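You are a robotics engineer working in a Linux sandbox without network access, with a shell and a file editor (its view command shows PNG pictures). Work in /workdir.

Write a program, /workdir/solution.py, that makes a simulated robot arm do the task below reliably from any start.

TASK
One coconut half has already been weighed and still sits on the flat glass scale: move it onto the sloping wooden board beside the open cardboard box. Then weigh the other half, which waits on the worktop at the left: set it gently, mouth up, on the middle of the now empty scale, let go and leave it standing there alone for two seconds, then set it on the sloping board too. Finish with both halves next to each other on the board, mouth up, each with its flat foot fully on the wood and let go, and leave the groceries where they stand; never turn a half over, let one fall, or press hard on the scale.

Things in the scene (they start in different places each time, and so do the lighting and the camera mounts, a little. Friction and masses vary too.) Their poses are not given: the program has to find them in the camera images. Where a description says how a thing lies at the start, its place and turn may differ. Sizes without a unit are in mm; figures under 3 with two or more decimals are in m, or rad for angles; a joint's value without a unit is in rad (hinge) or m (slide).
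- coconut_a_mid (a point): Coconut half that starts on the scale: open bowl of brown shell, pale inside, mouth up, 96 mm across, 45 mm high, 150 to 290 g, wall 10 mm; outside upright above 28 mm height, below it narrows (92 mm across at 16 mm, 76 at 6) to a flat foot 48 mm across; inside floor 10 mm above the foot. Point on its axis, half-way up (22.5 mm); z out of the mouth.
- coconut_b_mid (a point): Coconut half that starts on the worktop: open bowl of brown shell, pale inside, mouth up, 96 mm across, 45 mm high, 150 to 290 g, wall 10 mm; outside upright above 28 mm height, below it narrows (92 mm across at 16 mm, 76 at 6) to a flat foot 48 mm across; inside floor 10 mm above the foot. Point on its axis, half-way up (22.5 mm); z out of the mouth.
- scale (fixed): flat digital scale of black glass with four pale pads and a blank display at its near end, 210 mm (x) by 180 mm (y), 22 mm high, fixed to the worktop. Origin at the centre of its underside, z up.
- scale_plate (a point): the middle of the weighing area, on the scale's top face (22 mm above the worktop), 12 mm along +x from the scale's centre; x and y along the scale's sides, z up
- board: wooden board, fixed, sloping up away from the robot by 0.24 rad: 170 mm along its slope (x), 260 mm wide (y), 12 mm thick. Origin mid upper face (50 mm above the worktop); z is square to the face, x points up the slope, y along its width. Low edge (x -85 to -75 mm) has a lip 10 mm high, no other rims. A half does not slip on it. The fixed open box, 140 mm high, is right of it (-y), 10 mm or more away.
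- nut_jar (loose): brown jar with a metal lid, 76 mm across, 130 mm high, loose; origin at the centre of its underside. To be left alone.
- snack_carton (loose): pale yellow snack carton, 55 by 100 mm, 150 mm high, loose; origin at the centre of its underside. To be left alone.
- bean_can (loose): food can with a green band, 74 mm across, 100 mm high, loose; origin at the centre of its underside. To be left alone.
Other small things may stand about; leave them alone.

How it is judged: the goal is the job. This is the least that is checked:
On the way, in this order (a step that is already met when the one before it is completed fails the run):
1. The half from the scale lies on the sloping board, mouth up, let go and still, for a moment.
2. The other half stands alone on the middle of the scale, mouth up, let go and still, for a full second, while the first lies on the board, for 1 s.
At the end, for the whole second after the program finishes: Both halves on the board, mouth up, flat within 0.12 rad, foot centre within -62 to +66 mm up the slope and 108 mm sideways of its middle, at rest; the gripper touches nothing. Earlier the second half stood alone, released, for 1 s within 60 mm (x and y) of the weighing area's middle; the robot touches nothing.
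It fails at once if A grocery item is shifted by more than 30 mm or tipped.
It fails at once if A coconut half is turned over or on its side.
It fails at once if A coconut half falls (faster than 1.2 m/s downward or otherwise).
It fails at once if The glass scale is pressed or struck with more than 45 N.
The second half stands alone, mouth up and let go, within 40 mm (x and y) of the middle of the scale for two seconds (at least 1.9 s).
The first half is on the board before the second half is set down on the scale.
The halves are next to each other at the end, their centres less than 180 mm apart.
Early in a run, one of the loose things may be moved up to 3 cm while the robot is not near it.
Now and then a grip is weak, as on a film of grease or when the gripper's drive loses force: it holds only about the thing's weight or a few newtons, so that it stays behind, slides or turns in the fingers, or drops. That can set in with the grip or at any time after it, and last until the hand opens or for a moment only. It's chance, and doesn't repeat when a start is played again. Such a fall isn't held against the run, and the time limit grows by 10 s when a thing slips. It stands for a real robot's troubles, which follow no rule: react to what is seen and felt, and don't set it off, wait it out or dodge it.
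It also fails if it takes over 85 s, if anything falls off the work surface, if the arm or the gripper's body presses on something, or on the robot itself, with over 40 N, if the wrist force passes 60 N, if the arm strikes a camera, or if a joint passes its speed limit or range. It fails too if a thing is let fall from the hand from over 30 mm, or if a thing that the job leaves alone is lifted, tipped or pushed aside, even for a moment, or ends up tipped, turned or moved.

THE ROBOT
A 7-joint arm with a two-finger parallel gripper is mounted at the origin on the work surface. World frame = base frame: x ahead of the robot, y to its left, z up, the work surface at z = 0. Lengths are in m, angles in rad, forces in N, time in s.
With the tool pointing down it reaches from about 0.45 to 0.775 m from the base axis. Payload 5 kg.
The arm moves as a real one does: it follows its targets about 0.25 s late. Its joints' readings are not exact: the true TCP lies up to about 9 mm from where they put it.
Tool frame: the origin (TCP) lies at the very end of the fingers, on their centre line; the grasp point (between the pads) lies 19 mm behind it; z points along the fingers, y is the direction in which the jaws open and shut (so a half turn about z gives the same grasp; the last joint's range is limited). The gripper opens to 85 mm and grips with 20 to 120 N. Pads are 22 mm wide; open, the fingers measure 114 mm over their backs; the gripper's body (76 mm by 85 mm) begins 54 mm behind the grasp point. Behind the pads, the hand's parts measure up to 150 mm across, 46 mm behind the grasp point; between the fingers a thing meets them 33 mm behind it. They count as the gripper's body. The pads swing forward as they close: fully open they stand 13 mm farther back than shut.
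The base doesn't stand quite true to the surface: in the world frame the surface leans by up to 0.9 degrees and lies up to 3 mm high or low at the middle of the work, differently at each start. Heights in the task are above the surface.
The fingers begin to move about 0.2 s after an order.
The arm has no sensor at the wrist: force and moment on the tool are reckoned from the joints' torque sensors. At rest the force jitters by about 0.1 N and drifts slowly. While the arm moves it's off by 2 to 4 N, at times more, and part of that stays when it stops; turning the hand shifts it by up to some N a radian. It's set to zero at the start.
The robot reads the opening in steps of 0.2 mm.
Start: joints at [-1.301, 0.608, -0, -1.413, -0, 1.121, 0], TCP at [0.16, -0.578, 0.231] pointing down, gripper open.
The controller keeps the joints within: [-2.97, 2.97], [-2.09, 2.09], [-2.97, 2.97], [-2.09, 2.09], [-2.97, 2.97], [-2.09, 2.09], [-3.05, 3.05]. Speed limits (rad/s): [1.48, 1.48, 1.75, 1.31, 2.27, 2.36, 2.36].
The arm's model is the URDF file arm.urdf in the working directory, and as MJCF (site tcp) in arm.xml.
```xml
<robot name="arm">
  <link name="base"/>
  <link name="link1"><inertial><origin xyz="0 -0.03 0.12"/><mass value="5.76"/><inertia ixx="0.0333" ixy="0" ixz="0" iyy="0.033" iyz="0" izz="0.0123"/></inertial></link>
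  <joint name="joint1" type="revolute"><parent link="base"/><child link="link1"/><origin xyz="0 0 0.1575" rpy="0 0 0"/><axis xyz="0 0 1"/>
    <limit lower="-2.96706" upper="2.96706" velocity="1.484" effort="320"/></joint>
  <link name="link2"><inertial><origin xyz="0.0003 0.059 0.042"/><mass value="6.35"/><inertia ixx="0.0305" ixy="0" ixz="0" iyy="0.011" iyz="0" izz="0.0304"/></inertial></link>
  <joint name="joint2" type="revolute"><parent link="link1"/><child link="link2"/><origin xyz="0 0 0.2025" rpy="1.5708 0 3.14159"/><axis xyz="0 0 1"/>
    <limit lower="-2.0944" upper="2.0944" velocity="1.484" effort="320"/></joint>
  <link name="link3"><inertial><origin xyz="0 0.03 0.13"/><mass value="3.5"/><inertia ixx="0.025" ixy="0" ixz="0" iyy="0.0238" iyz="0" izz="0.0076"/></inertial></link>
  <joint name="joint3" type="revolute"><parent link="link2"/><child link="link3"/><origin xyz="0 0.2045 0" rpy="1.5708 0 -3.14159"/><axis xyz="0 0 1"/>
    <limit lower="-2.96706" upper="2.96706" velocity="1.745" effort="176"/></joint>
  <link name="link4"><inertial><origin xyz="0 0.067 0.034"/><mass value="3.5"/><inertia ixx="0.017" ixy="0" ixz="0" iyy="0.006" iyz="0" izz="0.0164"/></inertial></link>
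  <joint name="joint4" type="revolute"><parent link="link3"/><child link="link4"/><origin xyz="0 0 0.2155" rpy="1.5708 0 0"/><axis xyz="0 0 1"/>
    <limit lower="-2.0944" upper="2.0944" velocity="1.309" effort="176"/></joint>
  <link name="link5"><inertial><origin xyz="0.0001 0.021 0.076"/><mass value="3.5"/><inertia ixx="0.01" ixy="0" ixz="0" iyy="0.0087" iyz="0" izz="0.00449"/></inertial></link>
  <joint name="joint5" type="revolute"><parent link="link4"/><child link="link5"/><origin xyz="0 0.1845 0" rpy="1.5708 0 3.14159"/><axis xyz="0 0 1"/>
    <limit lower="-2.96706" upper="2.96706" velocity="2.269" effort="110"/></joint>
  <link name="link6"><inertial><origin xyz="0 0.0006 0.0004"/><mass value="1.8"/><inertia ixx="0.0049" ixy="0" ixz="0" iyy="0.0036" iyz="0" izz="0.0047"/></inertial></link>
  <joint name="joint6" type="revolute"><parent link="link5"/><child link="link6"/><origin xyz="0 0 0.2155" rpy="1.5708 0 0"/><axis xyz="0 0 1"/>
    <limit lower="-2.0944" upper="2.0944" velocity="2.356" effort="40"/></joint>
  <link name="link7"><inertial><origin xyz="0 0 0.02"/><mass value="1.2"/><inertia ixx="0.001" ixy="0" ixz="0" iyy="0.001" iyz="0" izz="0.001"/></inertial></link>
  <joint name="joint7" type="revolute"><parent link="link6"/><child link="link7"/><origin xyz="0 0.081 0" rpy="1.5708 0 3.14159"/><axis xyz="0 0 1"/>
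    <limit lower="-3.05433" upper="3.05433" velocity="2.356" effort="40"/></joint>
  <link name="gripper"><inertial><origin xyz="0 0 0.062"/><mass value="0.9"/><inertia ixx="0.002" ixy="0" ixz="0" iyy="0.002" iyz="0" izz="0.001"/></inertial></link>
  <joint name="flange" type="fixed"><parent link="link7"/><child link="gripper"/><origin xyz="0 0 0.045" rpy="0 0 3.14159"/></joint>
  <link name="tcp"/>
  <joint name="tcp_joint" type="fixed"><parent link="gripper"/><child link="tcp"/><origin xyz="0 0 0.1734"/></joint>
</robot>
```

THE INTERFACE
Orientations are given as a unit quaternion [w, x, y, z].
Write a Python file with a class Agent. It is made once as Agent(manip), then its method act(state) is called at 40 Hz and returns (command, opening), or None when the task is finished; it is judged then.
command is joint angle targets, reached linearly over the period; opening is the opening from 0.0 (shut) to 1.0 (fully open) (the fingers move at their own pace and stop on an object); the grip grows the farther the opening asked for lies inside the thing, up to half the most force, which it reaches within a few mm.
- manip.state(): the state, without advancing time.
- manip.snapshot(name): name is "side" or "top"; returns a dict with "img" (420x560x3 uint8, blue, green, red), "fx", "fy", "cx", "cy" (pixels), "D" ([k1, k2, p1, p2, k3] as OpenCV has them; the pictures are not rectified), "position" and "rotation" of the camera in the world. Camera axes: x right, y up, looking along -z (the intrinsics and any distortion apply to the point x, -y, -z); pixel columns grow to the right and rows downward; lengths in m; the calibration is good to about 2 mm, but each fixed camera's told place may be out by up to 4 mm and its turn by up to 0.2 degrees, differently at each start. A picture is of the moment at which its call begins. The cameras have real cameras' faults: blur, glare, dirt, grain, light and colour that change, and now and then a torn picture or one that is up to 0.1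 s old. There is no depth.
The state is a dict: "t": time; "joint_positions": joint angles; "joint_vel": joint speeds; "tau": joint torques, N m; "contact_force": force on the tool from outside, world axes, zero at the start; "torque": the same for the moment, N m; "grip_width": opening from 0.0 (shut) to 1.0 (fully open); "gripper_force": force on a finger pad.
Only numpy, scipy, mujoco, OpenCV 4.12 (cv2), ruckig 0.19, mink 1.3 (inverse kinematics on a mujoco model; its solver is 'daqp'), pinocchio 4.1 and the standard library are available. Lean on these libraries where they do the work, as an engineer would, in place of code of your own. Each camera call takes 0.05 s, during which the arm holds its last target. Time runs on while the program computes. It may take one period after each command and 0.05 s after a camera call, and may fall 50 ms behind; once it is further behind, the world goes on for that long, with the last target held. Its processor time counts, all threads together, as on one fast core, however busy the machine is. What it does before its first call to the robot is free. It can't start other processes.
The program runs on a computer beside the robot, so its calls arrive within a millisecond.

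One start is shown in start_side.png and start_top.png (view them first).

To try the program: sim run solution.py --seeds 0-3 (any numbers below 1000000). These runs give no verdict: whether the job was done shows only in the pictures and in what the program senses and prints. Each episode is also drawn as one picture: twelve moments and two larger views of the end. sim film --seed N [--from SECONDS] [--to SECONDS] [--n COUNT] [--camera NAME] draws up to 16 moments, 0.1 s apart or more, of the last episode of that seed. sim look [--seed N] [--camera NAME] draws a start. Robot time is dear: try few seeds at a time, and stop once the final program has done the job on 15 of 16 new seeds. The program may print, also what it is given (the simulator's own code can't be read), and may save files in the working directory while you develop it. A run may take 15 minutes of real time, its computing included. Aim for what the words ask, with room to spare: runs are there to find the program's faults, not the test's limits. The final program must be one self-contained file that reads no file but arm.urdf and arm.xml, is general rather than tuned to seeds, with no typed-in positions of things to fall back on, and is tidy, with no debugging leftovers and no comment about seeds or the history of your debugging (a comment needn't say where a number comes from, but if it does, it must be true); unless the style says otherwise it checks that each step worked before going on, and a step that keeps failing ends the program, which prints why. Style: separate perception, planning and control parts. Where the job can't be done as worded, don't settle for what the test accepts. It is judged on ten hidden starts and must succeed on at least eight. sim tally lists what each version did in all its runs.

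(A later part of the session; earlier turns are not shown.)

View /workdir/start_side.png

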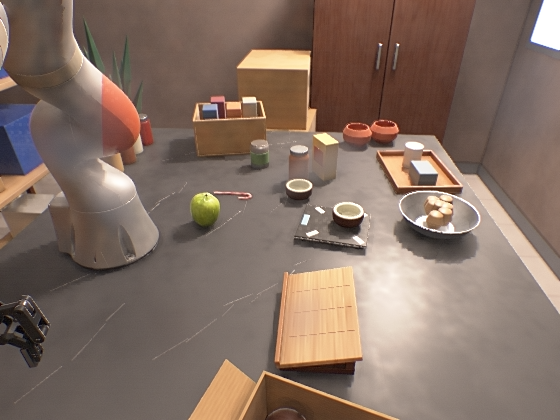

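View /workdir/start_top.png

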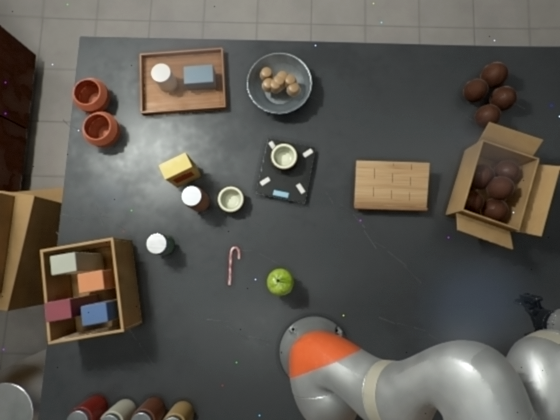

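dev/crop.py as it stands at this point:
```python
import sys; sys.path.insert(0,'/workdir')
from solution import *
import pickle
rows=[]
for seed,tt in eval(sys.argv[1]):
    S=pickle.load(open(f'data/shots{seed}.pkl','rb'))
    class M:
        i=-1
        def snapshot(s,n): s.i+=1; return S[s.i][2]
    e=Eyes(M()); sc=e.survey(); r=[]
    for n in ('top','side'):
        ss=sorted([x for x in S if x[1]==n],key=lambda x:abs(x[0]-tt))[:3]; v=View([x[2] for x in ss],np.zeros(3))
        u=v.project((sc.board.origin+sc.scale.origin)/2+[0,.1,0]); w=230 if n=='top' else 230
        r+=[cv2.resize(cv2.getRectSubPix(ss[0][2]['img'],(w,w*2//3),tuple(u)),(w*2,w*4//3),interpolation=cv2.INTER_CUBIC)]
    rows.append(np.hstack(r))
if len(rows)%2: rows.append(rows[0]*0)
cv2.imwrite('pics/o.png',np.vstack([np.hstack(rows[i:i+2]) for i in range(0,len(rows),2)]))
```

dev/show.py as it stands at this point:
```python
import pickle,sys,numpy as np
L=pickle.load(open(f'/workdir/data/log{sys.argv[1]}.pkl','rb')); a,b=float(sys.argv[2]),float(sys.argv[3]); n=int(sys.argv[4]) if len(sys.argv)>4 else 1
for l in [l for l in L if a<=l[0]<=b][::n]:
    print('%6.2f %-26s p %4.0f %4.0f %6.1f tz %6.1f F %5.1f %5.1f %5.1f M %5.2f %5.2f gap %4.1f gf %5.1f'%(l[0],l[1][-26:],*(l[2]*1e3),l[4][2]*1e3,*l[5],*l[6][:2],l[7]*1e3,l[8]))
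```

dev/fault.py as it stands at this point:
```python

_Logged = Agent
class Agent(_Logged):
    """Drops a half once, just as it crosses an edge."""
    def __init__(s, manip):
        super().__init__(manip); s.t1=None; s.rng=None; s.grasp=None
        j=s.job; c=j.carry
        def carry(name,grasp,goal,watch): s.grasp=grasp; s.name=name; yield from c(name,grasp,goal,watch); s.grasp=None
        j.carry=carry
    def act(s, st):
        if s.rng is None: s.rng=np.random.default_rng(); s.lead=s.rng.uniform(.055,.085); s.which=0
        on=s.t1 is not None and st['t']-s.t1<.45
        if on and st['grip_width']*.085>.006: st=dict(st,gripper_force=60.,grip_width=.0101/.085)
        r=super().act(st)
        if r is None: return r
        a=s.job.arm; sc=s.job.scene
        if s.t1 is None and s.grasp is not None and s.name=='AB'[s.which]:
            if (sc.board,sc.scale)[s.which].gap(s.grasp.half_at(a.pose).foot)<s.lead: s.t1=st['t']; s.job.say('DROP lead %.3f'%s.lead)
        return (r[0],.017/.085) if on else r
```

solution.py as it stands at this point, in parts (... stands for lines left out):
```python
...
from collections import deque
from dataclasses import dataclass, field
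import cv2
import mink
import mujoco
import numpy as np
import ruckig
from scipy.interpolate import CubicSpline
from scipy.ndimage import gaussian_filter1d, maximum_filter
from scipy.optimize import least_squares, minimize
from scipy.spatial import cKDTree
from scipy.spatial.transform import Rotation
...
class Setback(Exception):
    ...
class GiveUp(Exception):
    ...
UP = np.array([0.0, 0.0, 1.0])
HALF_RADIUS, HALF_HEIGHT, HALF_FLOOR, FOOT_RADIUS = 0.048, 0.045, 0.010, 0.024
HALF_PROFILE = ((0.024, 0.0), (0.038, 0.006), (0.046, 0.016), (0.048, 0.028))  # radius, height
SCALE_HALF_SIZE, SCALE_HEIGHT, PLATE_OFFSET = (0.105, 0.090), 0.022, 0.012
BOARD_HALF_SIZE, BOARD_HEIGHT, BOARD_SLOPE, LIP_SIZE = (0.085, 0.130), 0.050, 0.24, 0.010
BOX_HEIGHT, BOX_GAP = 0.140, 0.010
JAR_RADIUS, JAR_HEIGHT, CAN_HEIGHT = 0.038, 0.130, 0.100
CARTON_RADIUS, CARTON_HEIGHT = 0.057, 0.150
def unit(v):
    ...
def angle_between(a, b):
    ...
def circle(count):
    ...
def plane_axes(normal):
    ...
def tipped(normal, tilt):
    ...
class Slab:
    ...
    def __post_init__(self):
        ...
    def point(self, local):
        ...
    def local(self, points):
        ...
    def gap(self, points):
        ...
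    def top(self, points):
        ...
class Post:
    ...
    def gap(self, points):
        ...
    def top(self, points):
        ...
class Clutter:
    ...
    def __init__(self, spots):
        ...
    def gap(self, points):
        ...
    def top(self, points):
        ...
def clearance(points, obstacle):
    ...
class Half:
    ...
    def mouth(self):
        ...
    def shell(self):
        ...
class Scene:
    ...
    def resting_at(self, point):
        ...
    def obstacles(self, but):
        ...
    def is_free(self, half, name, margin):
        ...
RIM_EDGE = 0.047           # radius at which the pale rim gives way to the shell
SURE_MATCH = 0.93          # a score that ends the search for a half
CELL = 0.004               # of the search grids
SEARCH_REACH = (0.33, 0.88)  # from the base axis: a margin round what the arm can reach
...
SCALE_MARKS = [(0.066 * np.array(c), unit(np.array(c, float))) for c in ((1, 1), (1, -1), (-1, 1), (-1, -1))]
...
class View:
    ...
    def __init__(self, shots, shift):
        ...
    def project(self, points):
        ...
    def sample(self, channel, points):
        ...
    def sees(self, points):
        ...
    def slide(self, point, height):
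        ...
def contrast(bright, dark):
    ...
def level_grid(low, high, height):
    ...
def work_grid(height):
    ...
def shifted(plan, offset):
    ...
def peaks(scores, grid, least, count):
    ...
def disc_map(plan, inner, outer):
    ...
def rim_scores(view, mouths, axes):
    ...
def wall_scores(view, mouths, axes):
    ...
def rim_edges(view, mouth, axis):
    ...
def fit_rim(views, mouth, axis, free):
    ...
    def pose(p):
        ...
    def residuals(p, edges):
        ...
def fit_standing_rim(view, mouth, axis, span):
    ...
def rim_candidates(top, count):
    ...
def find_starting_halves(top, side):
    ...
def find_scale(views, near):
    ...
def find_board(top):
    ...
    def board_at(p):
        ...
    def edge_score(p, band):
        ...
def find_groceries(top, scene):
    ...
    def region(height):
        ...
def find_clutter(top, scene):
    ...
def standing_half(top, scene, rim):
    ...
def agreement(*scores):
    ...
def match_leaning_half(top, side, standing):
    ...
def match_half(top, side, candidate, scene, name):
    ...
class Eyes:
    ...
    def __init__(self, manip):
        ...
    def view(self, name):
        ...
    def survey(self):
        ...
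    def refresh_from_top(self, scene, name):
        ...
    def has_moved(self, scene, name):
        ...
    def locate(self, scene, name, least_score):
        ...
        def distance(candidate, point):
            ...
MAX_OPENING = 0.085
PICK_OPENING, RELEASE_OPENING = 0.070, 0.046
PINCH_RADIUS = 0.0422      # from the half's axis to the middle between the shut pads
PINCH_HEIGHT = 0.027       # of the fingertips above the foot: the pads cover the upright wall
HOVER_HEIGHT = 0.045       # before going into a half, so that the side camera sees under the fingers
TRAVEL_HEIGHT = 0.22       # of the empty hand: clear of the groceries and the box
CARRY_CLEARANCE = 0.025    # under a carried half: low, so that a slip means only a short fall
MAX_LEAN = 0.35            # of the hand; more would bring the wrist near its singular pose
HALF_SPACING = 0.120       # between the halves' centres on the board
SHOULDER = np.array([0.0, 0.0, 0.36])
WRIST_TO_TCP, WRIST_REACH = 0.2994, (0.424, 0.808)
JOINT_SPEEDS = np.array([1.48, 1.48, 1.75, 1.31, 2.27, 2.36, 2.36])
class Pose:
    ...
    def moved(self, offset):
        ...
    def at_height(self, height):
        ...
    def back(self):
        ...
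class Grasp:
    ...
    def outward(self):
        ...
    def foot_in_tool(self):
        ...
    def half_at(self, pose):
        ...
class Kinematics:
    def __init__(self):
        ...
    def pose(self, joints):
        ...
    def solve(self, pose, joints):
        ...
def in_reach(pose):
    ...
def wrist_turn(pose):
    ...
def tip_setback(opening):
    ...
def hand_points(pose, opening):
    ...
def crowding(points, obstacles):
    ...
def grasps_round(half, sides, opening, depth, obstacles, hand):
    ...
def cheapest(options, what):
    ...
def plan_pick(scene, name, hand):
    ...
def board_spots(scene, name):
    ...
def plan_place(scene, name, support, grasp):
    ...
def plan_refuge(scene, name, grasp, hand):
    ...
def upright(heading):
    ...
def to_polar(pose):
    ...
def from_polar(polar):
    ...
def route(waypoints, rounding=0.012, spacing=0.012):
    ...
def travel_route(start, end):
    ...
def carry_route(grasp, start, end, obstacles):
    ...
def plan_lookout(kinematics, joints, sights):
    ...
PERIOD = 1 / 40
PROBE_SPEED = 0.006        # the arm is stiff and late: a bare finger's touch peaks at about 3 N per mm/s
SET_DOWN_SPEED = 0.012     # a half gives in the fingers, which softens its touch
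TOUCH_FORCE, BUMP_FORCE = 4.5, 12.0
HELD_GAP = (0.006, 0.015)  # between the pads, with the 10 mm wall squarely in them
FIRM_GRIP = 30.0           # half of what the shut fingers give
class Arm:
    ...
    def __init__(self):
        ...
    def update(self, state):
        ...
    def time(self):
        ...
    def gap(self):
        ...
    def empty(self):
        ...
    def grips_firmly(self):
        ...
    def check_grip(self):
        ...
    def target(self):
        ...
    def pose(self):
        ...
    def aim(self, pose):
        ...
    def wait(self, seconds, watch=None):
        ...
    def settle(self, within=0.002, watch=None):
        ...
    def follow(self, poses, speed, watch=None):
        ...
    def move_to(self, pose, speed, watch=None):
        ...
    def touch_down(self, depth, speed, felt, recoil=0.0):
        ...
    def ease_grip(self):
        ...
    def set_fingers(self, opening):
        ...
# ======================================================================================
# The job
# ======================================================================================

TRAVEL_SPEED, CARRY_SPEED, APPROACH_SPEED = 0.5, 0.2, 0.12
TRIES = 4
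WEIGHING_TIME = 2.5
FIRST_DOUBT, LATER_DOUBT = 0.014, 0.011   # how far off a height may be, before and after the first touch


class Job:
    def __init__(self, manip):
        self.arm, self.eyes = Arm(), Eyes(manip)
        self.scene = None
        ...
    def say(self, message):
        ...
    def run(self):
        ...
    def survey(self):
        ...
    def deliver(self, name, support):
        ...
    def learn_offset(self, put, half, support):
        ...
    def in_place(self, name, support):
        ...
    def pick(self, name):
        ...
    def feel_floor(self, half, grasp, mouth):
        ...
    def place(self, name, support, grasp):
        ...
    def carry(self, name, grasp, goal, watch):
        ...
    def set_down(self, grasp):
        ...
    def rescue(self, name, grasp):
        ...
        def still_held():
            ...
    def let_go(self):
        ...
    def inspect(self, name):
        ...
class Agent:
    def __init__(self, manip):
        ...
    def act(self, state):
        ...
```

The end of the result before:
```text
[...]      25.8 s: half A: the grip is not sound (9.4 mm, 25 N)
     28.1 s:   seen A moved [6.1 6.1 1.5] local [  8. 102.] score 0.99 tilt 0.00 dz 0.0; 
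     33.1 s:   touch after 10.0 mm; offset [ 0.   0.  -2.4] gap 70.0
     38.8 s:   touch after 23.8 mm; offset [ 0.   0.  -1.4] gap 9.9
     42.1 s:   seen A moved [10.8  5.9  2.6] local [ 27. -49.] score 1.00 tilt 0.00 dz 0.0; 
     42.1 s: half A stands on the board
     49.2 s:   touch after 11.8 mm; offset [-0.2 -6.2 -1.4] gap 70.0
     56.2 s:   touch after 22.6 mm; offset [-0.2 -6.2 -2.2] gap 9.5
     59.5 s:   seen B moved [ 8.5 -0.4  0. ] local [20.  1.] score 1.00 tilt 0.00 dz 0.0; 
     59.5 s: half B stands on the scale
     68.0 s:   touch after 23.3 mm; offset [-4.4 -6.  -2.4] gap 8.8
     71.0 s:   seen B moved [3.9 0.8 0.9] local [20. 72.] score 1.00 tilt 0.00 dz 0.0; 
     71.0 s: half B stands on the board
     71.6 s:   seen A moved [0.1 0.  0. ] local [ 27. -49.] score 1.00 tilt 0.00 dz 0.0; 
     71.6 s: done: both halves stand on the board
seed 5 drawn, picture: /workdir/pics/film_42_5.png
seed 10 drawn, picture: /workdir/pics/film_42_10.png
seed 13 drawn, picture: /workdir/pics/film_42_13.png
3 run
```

```bash
cd /workdir; python dev/crop.py "(5,13.6),(5,15.7)"; python dev/show.py 13 21.6 23 1 | cut -c1-120; python dev/replay.py 5 >/dev/null; python dev/crop.py "(5,13.6),(5,15.7)"
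```

View /workdir/pics/o.png

```text
 21.62 /rescue/carry/carry/follow p  428 -253   94.4 tz  104.8 F   1.7   3.6  -1.7 M -0.03  0.11 gap  9.5 gf  24.1
 21.64 /rescue/carry/carry/follow p  429 -256   96.1 tz  104.7 F   1.0   2.8  -1.4 M -0.05  0.10 gap  9.5 gf  24.0
 21.67 /rescue/carry/carry/follow p  430 -258   97.6 tz  104.5 F   1.1   2.3  -0.7 M  0.03  0.08 gap  9.5 gf  23.9
 21.69 /rescue/carry/carry/follow p  431 -261   98.8 tz  104.2 F   0.3   1.4  -0.6 M  0.03  0.10 gap  9.5 gf  23.9
 21.72 /rescue/carry/carry/follow p  432 -263   99.9 tz  103.8 F   0.7   1.6  -0.9 M -0.01  0.11 gap  9.5 gf  23.9
 21.74 /rescue/carry/carry/follow p  432 -265  100.7 tz  103.4 F   0.8   1.6  -0.3 M  0.09  0.08 gap  9.5 gf  23.9
 21.77 /rescue/carry/carry/follow p  433 -267  101.4 tz  102.9 F   2.0   1.8  -0.8 M  0.01  0.08 gap  9.5 gf  23.9
 21.79 /rescue/carry/carry/follow p  433 -268  102.0 tz  102.2 F   2.5   2.4  -0.4 M  0.08  0.10 gap  9.5 gf  23.9
 21.82 /rescue/carry/carry/follow p  433 -270  102.4 tz  101.5 F   3.0   2.5  -0.7 M  0.08  0.09 gap  9.5 gf  23.9
 21.84 /rescue/carry/carry/follow p  434 -271  102.6 tz  100.7 F   2.8   2.5  -0.6 M  0.09  0.10 gap  9.5 gf  23.9
 21.87 /rescue/carry/carry/follow p  434 -273  102.8 tz   99.9 F   3.0   2.8  -0.8 M  0.12  0.12 gap  9.5 gf  23.9
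 21.89 /rescue/carry/carry/follow p  434 -274  102.8 tz   99.0 F   3.3   3.1   0.1 M  0.22  0.10 gap  9.5 gf  23.9
 21.92 /rescue/carry/carry/follow p  434 -276  102.7 tz   98.1 F   2.8   3.3  -0.4 M  0.18  0.10 gap  9.5 gf  23.9
 21.94 /rescue/carry/carry/follow p  434 -277  102.5 tz   97.2 F   2.8   3.6  -0.0 M  0.24  0.09 gap  9.5 gf  23.9
 21.97 /rescue/carry/carry/follow p  434 -279  102.3 tz   96.3 F   2.8   3.5   0.0 M  0.23  0.11 gap  9.5 gf  23.9
 21.99 /rescue/carry/carry/follow p  434 -281  101.9 tz   95.5 F   3.1   3.8   0.3 M  0.27  0.12 gap  9.5 gf  23.9
 22.02 /rescue/carry/carry/follow p  434 -282  101.4 tz   94.7 F   3.1   3.6  -0.2 M  0.24  0.14 gap  9.5 gf  23.9
 22.04 /rescue/carry/carry/follow p  434 -284  100.9 tz   94.1 F   2.8   3.1  -0.4 M  0.19  0.17 gap  9.5 gf  23.9
 22.07 /rescue/carry/carry/follow p  434 -286  100.3 tz   93.5 F   2.7   3.3  -0.8 M  0.12  0.21 gap  9.5 gf  23.9
 22.09 /rescue/carry/carry/follow p  434 -288   99.6 tz   93.0 F   2.6   3.2  -0.1 M  0.23  0.22 gap  9.5 gf  23.9
 22.12 /rescue/carry/carry/follow p  434 -291   98.9 tz   92.6 F   3.1   2.4  -0.6 M  0.19  0.24 gap  9.5 gf  23.9
 22.14 /rescue/carry/carry/follow p  434 -293   98.2 tz   92.3 F   3.1   3.0  -0.2 M  0.21  0.27 gap  9.5 gf  23.9
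 22.17 /rescue/carry/carry/follow p  434 -295   97.5 tz   92.1 F   3.9   2.9  -0.3 M  0.18  0.28 gap  9.5 gf  23.9
 22.19 /rescue/carry/carry/follow p  434 -297   96.8 tz   92.0 F   3.3   2.3  -0.5 M  0.18  0.28 gap  9.5 gf  23.9
 22.22 /rescue/carry/carry/follow p  433 -299   96.2 tz   91.9 F   3.0   2.6  -0.3 M  0.21  0.29 gap  9.5 gf  23.9
 22.24 /rescue/carry/carry/follow p  433 -301   95.6 tz   91.9 F   2.4   2.5  -0.2 M  0.21  0.33 gap  9.5 gf  23.9
 22.27 /rescue/carry/carry/follow p  433 -303   95.0 tz   91.9 F   1.4   2.8  -0.0 M  0.27  0.32 gap  9.5 gf  23.9
 22.29 ue/carry/carry/settle/wait p  433 -305   94.5 tz   91.9 F   1.0   2.8  -0.5 M  0.18  0.36 gap  9.5 gf  23.9
 22.32 ue/carry/carry/settle/wait p  433 -306   94.1 tz   91.9 F   1.5   2.9  -0.7 M  0.16  0.36 gap  9.5 gf  23.9
 22.34 ue/carry/carry/settle/wait p  432 -307   93.7 tz   91.9 F   1.2   2.8  -0.9 M  0.12  0.38 gap  9.5 gf  23.9
 22.37 ue/carry/carry/settle/wait p  432 -309   93.3 tz   91.9 F   1.8   2.8  -0.3 M  0.22  0.37 gap  9.5 gf  23.9
 22.39 ue/carry/carry/settle/wait p  432 -310   93.1 tz   91.9 F   2.1   2.9   0.2 M  0.30  0.38 gap  9.5 gf  23.9
 22.42 ue/carry/carry/settle/wait p  432 -311   92.9 tz   91.9 F   2.2   2.9  -0.1 M  0.24  0.37 gap  9.5 gf  23.9
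 22.44 ue/set_down/tdn/touch_down p  432 -311   92.7 tz   91.6 F   2.3   3.2   0.2 M  0.27  0.38 gap  9.5 gf  23.9
 22.47 ue/set_down/tdn/touch_down p  432 -312   92.6 tz   91.3 F   2.0   2.3  -0.1 M  0.27  0.36 gap  9.5 gf  23.9
 22.49 ue/set_down/tdn/touch_down p  432 -313   92.4 tz   91.0 F   1.4   2.5   0.1 M  0.29  0.38 gap  9.5 gf  23.9
 22.52 ue/set_down/tdn/touch_down p  431 -313   92.3 tz   90.7 F   1.5   2.8   0.4 M  0.30  0.38 gap  9.5 gf  23.9
 22.54 ue/set_down/tdn/touch_down p  431 -313   92.2 tz   90.4 F   1.7   2.7   0.0 M  0.26  0.38 gap  9.5 gf  23.9
 22.57 ue/set_down/tdn/touch_down p  431 -314   92.1 tz   90.1 F   1.3   3.0  -0.2 M  0.24  0.39 gap  9.5 gf  23.9
 22.59 ue/set_down/tdn/touch_down p  431 -314   91.9 tz   89.8 F   1.4   3.1  -0.4 M  0.21  0.40 gap  9.5 gf  23.9
 22.62 ue/set_down/tdn/touch_down p  431 -314   91.8 tz   89.5 F   0.9   3.0  -0.6 M  0.19  0.40 gap  9.5 gf  23.9
 22.64 ue/set_down/tdn/touch_down p  431 -314   91.6 tz   89.2 F   1.1   2.9  -0.6 M  0.16  0.42 gap  9.5 gf  23.9
 22.67 ue/set_down/tdn/touch_down p  431 -314   91.4 tz   88.9 F   1.3   2.8  -0.5 M  0.19  0.40 gap  9.5 gf  23.9
 22.69 ue/set_down/tdn/touch_down p  431 -315   91.2 tz   88.6 F   1.5   3.0  -0.8 M  0.12  0.39 gap  9.5 gf  23.9
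 22.72 ue/set_down/tdn/touch_down p  431 -315   91.0 tz   88.3 F   1.7   2.9  -0.7 M  0.15  0.42 gap  9.5 gf  23.9
 22.74 ue/set_down/tdn/touch_down p  431 -315   90.8 tz   88.0 F   2.0   3.2  -0.5 M  0.19  0.39 gap  9.5 gf  23.9
 22.77 ue/set_down/tdn/touch_down p  431 -315   90.5 tz   87.7 F   2.1   2.9  -0.3 M  0.20  0.41 gap  9.5 gf  23.9
 22.79 ue/set_down/tdn/touch_down p  431 -315   90.3 tz   87.4 F   2.2   3.1  -0.2 M  0.23  0.39 gap  9.5 gf  23.9
 22.82 ue/set_down/tdn/touch_down p  431 -315   90.0 tz   87.1 F   2.6   3.2   0.1 M  0.25  0.39 gap  9.5 gf  23.9
 22.84 ue/set_down/tdn/touch_down p  431 -315   89.7 tz   86.8 F   2.4   3.2  -0.2 M  0.24  0.40 gap  9.5 gf  23.9
 22.87 ue/set_down/tdn/touch_down p  431 -315   89.5 tz   86.5 F   2.5   3.5   0.0 M  0.28  0.39 gap  9.5 gf  23.9
 22.89 ue/set_down/tdn/touch_down p  431 -315   89.2 tz   86.2 F   2.4   3.2   0.2 M  0.28  0.39 gap  9.5 gf  23.9
 22.92 ue/set_down/tdn/touch_down p  431 -315   88.9 tz   85.9 F   2.4   3.2   0.1 M  0.30  0.39 gap  9.5 gf  23.9
 22.94 ue/set_down/tdn/touch_down p  431 -315   88.6 tz   85.6 F   2.4   3.3   0.1 M  0.28  0.40 gap  9.5 gf  23.9
 22.97 ue/set_down/tdn/touch_down p  431 -315   88.3 tz   85.3 F   2.0   2.9  -0.1 M  0.24  0.38 gap  9.5 gf  23.9
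 22.99 ue/set_down/tdn/touch_down p  431 -315   88.0 tz   85.0 F   2.1   3.0  -0.4 M  0.26  0.41 gap  9.5 gf  23.9
Traceback (most recent call last):
  File "/workdir/dev/replay.py", line 5, in <module>
    for seed in eval(sys.argv[1]):
                ~~~~^^^^^^^^^^^^^
TypeError: 'int' object is not iterable
```

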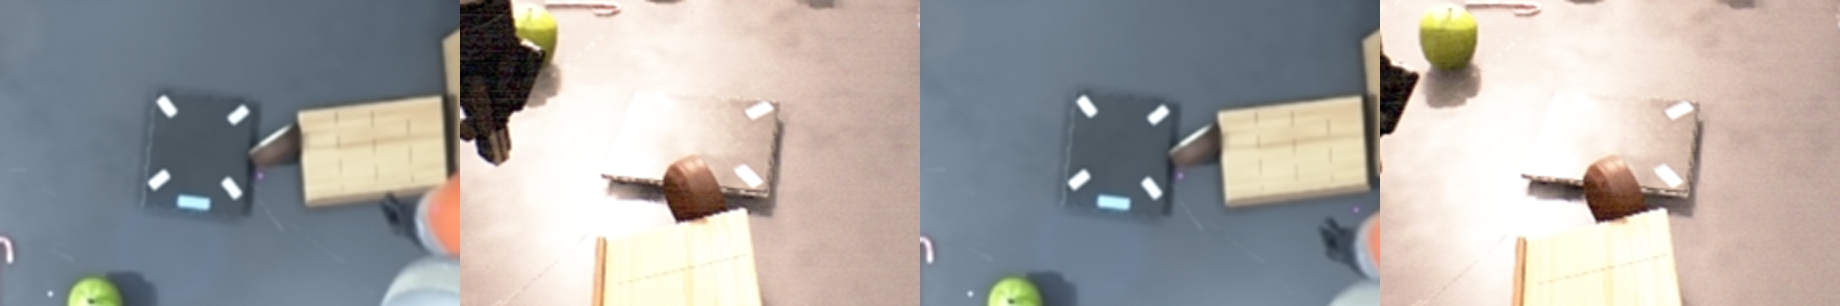

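```bash
cd /workdir; sed -i "s/s.rng.uniform(.055,.085)/.0765/" dev/fault.py;  bash dev/gof.sh 5,10,13
```

```text
seed 5: ran (56.98 s, 1.21 s of it while the program computed)
  peaks (forces smoothed over 0.04 s; joint_speed as a share of its limit): {'wrist_N': 18.28, 'joint_speed': 0.61}
  printed:
    KEY 1.3870_0.3000
      7.9 s:   touch after 18.2 mm; offset [0. 0. 0.] gap 70.0
     11.0 s: DROP lead 0.076
     11.7 s: half A: it dropped
     11.7 s: half A: the grip is not sound (17.0 mm, 0 N)
     13.4 s:   seen A moved [ -9.3  72.8 -46.7] local None score 0.79 tilt 0.66 dz 39.4; score 0.43 tilt 0.00 dz 0.0; score 0.56 tilt 0.00 dz 0.0; score 0.60 tilt 0.00 dz 0.0; score 0.83 tilt 0.43 dz 13.7; score 0.47 tilt 0.00 dz 0.0; 
     22.6 s:   touch after 26.0 mm; offset [ 0.   0.  -4.2] gap 9.7
     25.6 s:   seen A moved [-5.3  2.  -1.2] local [ 11. -53.] score 0.99 tilt 0.00 dz 0.0; 
     25.6 s: half A stands on the board
     31.7 s:   touch after 5.6 mm; offset [ 0.2 -2.4 -4.2] gap 70.0
     39.5 s:   touch after 29.9 mm; offset [ 0.2 -2.4  1.2] gap 10.5
     42.6 s:   seen B moved [ 1.1  6.  -0. ] local [12.  6.] score 1.00 tilt 0.00 dz 0.0; 
     42.6 s: half B stands on the scale
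     51.7 s:   touch after 26.8 mm; offset [-0.3 -5.4 -4.2] gap 10.3
     54.8 s:   seen B moved [2.9 3.4 0.8] local [19. 71.] score 1.00 tilt 0.00 dz 0.0; 
     54.8 s: half B stands on the board
     55.3 s:   seen A moved [0. 0. 0.] local [ 11. -53.] score 0.99 tilt 0.00 dz 0.0; 
     55.3 s: done: both halves stand on the board
seed 10: ran (58.76 s, 1.08 s of it while the program computed)
  peaks (forces smoothed over 0.04 s; joint_speed as a share of its limit): {'wrist_N': 15.9, 'joint_speed': 0.63}
  printed:
    KEY 1.4095_0.3407
      7.2 s:   touch after 14.0 mm; offset [0. 0. 0.] gap 70.0
     10.6 s: DROP lead 0.076
     11.3 s: half A: it dropped
     11.3 s: half A: the grip is not sound (17.0 mm, 0 N)
     13.0 s:   seen A moved [ -8.6  80.2 -64.1] local [ 506. -223.] score 0.61 tilt 0.45 dz 0.6; score 0.45 tilt 0.67 dz 23.5; score 0.44 tilt 0.00 dz 0.0; score 0.46 tilt 0.00 dz 0.0; score 0.91 tilt 0.00 dz 0.0; score 0.50 tilt 0.00 dz 0.0; 
     19.4 s:   touch after 13.0 mm; offset [ 0.  0. -0.] gap 70.0
     25.6 s:   touch after 23.5 mm; offset [ 0.  0. -2.] gap 10.1
     28.6 s:   seen A moved [4.7 7.1 1.4] local [ 22. -49.] score 0.99 tilt 0.00 dz 0.0; 
     28.6 s: half A stands on the board
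     34.7 s:   touch after 8.0 mm; offset [ 0.8 -6.4 -2. ] gap 70.0
     41.7 s:   touch after 25.1 mm; offset [ 0.8 -6.4  1. ] gap 9.2
     45.0 s:   seen B moved [ 2.3 -1.  -0. ] local [14. -0.] score 0.99 tilt 0.00 dz 0.0; 
     45.0 s: half B stands on the scale
     53.5 s:   touch after 24.2 mm; offset [-0.3 -5.9 -0. ] gap 9.0
     56.5 s:   seen B moved [3.9 0.2 0.9] local [20. 71.] score 0.99 tilt 0.00 dz 0.0; 
     56.5 s: half B stands on the board
     57.0 s:   seen A moved [ 0.1 -0.   0. ] local [ 22. -49.] score 0.99 tilt 0.00 dz 0.0; 
     57.0 s: done: both halves stand on the board
seed 13: ran (56.13 s, 1.02 s of it while the program computed)
  peaks (forces smoothed over 0.04 s; joint_speed as a share of its limit): {'wrist_N': 14.64, 'joint_speed': 0.63}
  printed:
    KEY 1.4030_0.3362
      7.5 s:   touch after 16.4 mm; offset [0. 0. 0.] gap 70.0
     10.6 s: DROP lead 0.076
     11.4 s: half A: it dropped
     11.4 s: half A: the grip is not sound (17.0 mm, 0 N)
     13.1 s:   seen A moved [ 16.6  50.7 -36.2] local None score 0.99 tilt 0.98 dz 29.1; score 0.53 tilt 0.00 dz 0.0; 
     21.6 s:   touch after 12.5 mm; offset [ 0.   0.  -2.4] gap 9.0
     24.6 s:   seen A moved [-19.9  10.5  -4.9] local [ -5. -45.] score 1.00 tilt 0.00 dz 0.0; 
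     24.6 s: half A stands on the board
     31.5 s:   touch after 10.8 mm; offset [-0.3 -9.9 -2.4] gap 70.0
     38.5 s:   touch after 23.4 mm; offset [-0.3 -9.9 -2.3] gap 10.5
     41.8 s:   seen B moved [ 8.1 -3.6  0. ] local [21. -2.] score 1.00 tilt 0.00 dz 0.0; 
     41.8 s: half B stands on the scale
     50.4 s:   touch after 23.3 mm; offset [-4.3 -8.1 -2.4] gap 8.8
     53.8 s:   seen B moved [ 3.6 -1.8  0.9] local [20. 73.] score 0.99 tilt 0.00 dz 0.0; 
     53.8 s: half B stands on the board
     54.4 s:   seen A moved [0.2 0.1 0. ] local [ -5. -45.] score 0.99 tilt 0.00 dz 0.0; 
     54.4 s: done: both halves stand on the board
seed 5 drawn, picture: /workdir/pics/film_45_5.png
seed 10 drawn, picture: /workdir/pics/film_45_10.png
seed 13 drawn, picture: /workdir/pics/film_45_13.png
3 run
```

```bash
cd /workdir; sed -i 's/FIRST_DOUBT, LATER_DOUBT = 0.014, 0.011/FIRST_DOUBT, LATER_DOUBT = 0.014, 0.012/' solution.py; awk 'length>120' solution.py; sim run solution.py --seeds 100-107 | tee /tmp/f1.txt
```

```text
seed 100: ran (50.06 s, 0.51 s of it while the program computed)
  peaks (forces smoothed over 0.04 s; joint_speed as a share of its limit): {'wrist_N': 12.1, 'joint_speed': 0.59}
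  printed:
     18.7 s: half A stands on the board
     35.6 s: half B stands on the scale
     48.0 s: half B stands on the board
     48.5 s: done: both halves stand on the board
seed 101: ran (65.78 s, 0.63 s of it while the program computed)
  peaks (forces smoothed over 0.04 s; joint_speed as a share of its limit): {'wrist_N': 13.26, 'joint_speed': 0.62}
  printed:
     14.6 s: half A: the grip is not sound (9.7 mm, 13 N)
     34.1 s: half A stands on the board
     51.3 s: half B stands on the scale
     63.7 s: half B stands on the board
     64.1 s: done: both halves stand on the board
seed 102: ran (48.69 s, 0.52 s of it while the program computed)
  peaks (forces smoothed over 0.04 s; joint_speed as a share of its limit): {'wrist_N': 13.45, 'joint_speed': 0.59}
  printed:
     18.6 s: half A stands on the board
     34.6 s: half B stands on the scale
     46.5 s: half B stands on the board
     47.0 s: done: both halves stand on the board
seed 103: ran (48.6 s, 0.5 s of it while the program computed)
  peaks (forces smoothed over 0.04 s; joint_speed as a share of its limit): {'wrist_N': 13.97, 'joint_speed': 0.6}
  printed:
     18.9 s: half A stands on the board
     34.0 s: half B stands on the scale
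     46.4 s: half B stands on the board
     47.0 s: done: both halves stand on the board
seed 104: ran (48.96 s, 0.53 s of it while the program computed)
  peaks (forces smoothed over 0.04 s; joint_speed as a share of its limit): {'wrist_N': 22.34, 'joint_speed': 0.63}
  printed:
     17.8 s: half A stands on the board
     34.2 s: half B stands on the scale
     46.8 s: half B stands on the board
     47.4 s: done: both halves stand on the board
seed 105: ran (48.03 s, 0.48 s of it while the program computed)
  peaks (forces smoothed over 0.04 s; joint_speed as a share of its limit): {'wrist_N': 17.13, 'joint_speed': 0.61}
  printed:
     18.0 s: half A stands on the board
     34.2 s: half B stands on the scale
     45.9 s: half B stands on the board
     46.4 s: done: both halves stand on the board
seed 106: ran (47.98 s, 0.55 s of it while the program computed)
  peaks (forces smoothed over 0.04 s; joint_speed as a share of its limit): {'wrist_N': 23.89, 'joint_speed': 0.61}
  printed:
     18.0 s: half A stands on the board
     33.8 s: half B stands on the scale
     45.8 s: half B stands on the board
     46.3 s: done: both halves stand on the board
seed 107: ran (45.99 s, 0.62 s of it while the program computed)
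  peaks (forces smoothed over 0.04 s; joint_speed as a share of its limit): {'wrist_N': 13.85, 'joint_speed': 0.61}
  printed:
     16.4 s: half A stands on the board
     32.6 s: half B stands on the scale
     43.9 s: half B stands on the board
     44.4 s: done: both halves stand on the board
seed 100 drawn, picture: /workdir/pics/film_53_100.png
seed 101 drawn, picture: /workdir/pics/film_53_101.png
seed 102 drawn, picture: /workdir/pics/film_53_102.png
seed 103 drawn, picture: /workdir/pics/film_53_103.png
seed 104 drawn, picture: /workdir/pics/film_53_104.png
seed 105 drawn, picture: /workdir/pics/film_53_105.png
seed 106 drawn, picture: /workdir/pics/film_53_106.png
seed 107 drawn, picture: /workdir/pics/film_53_107.png
8 run
```

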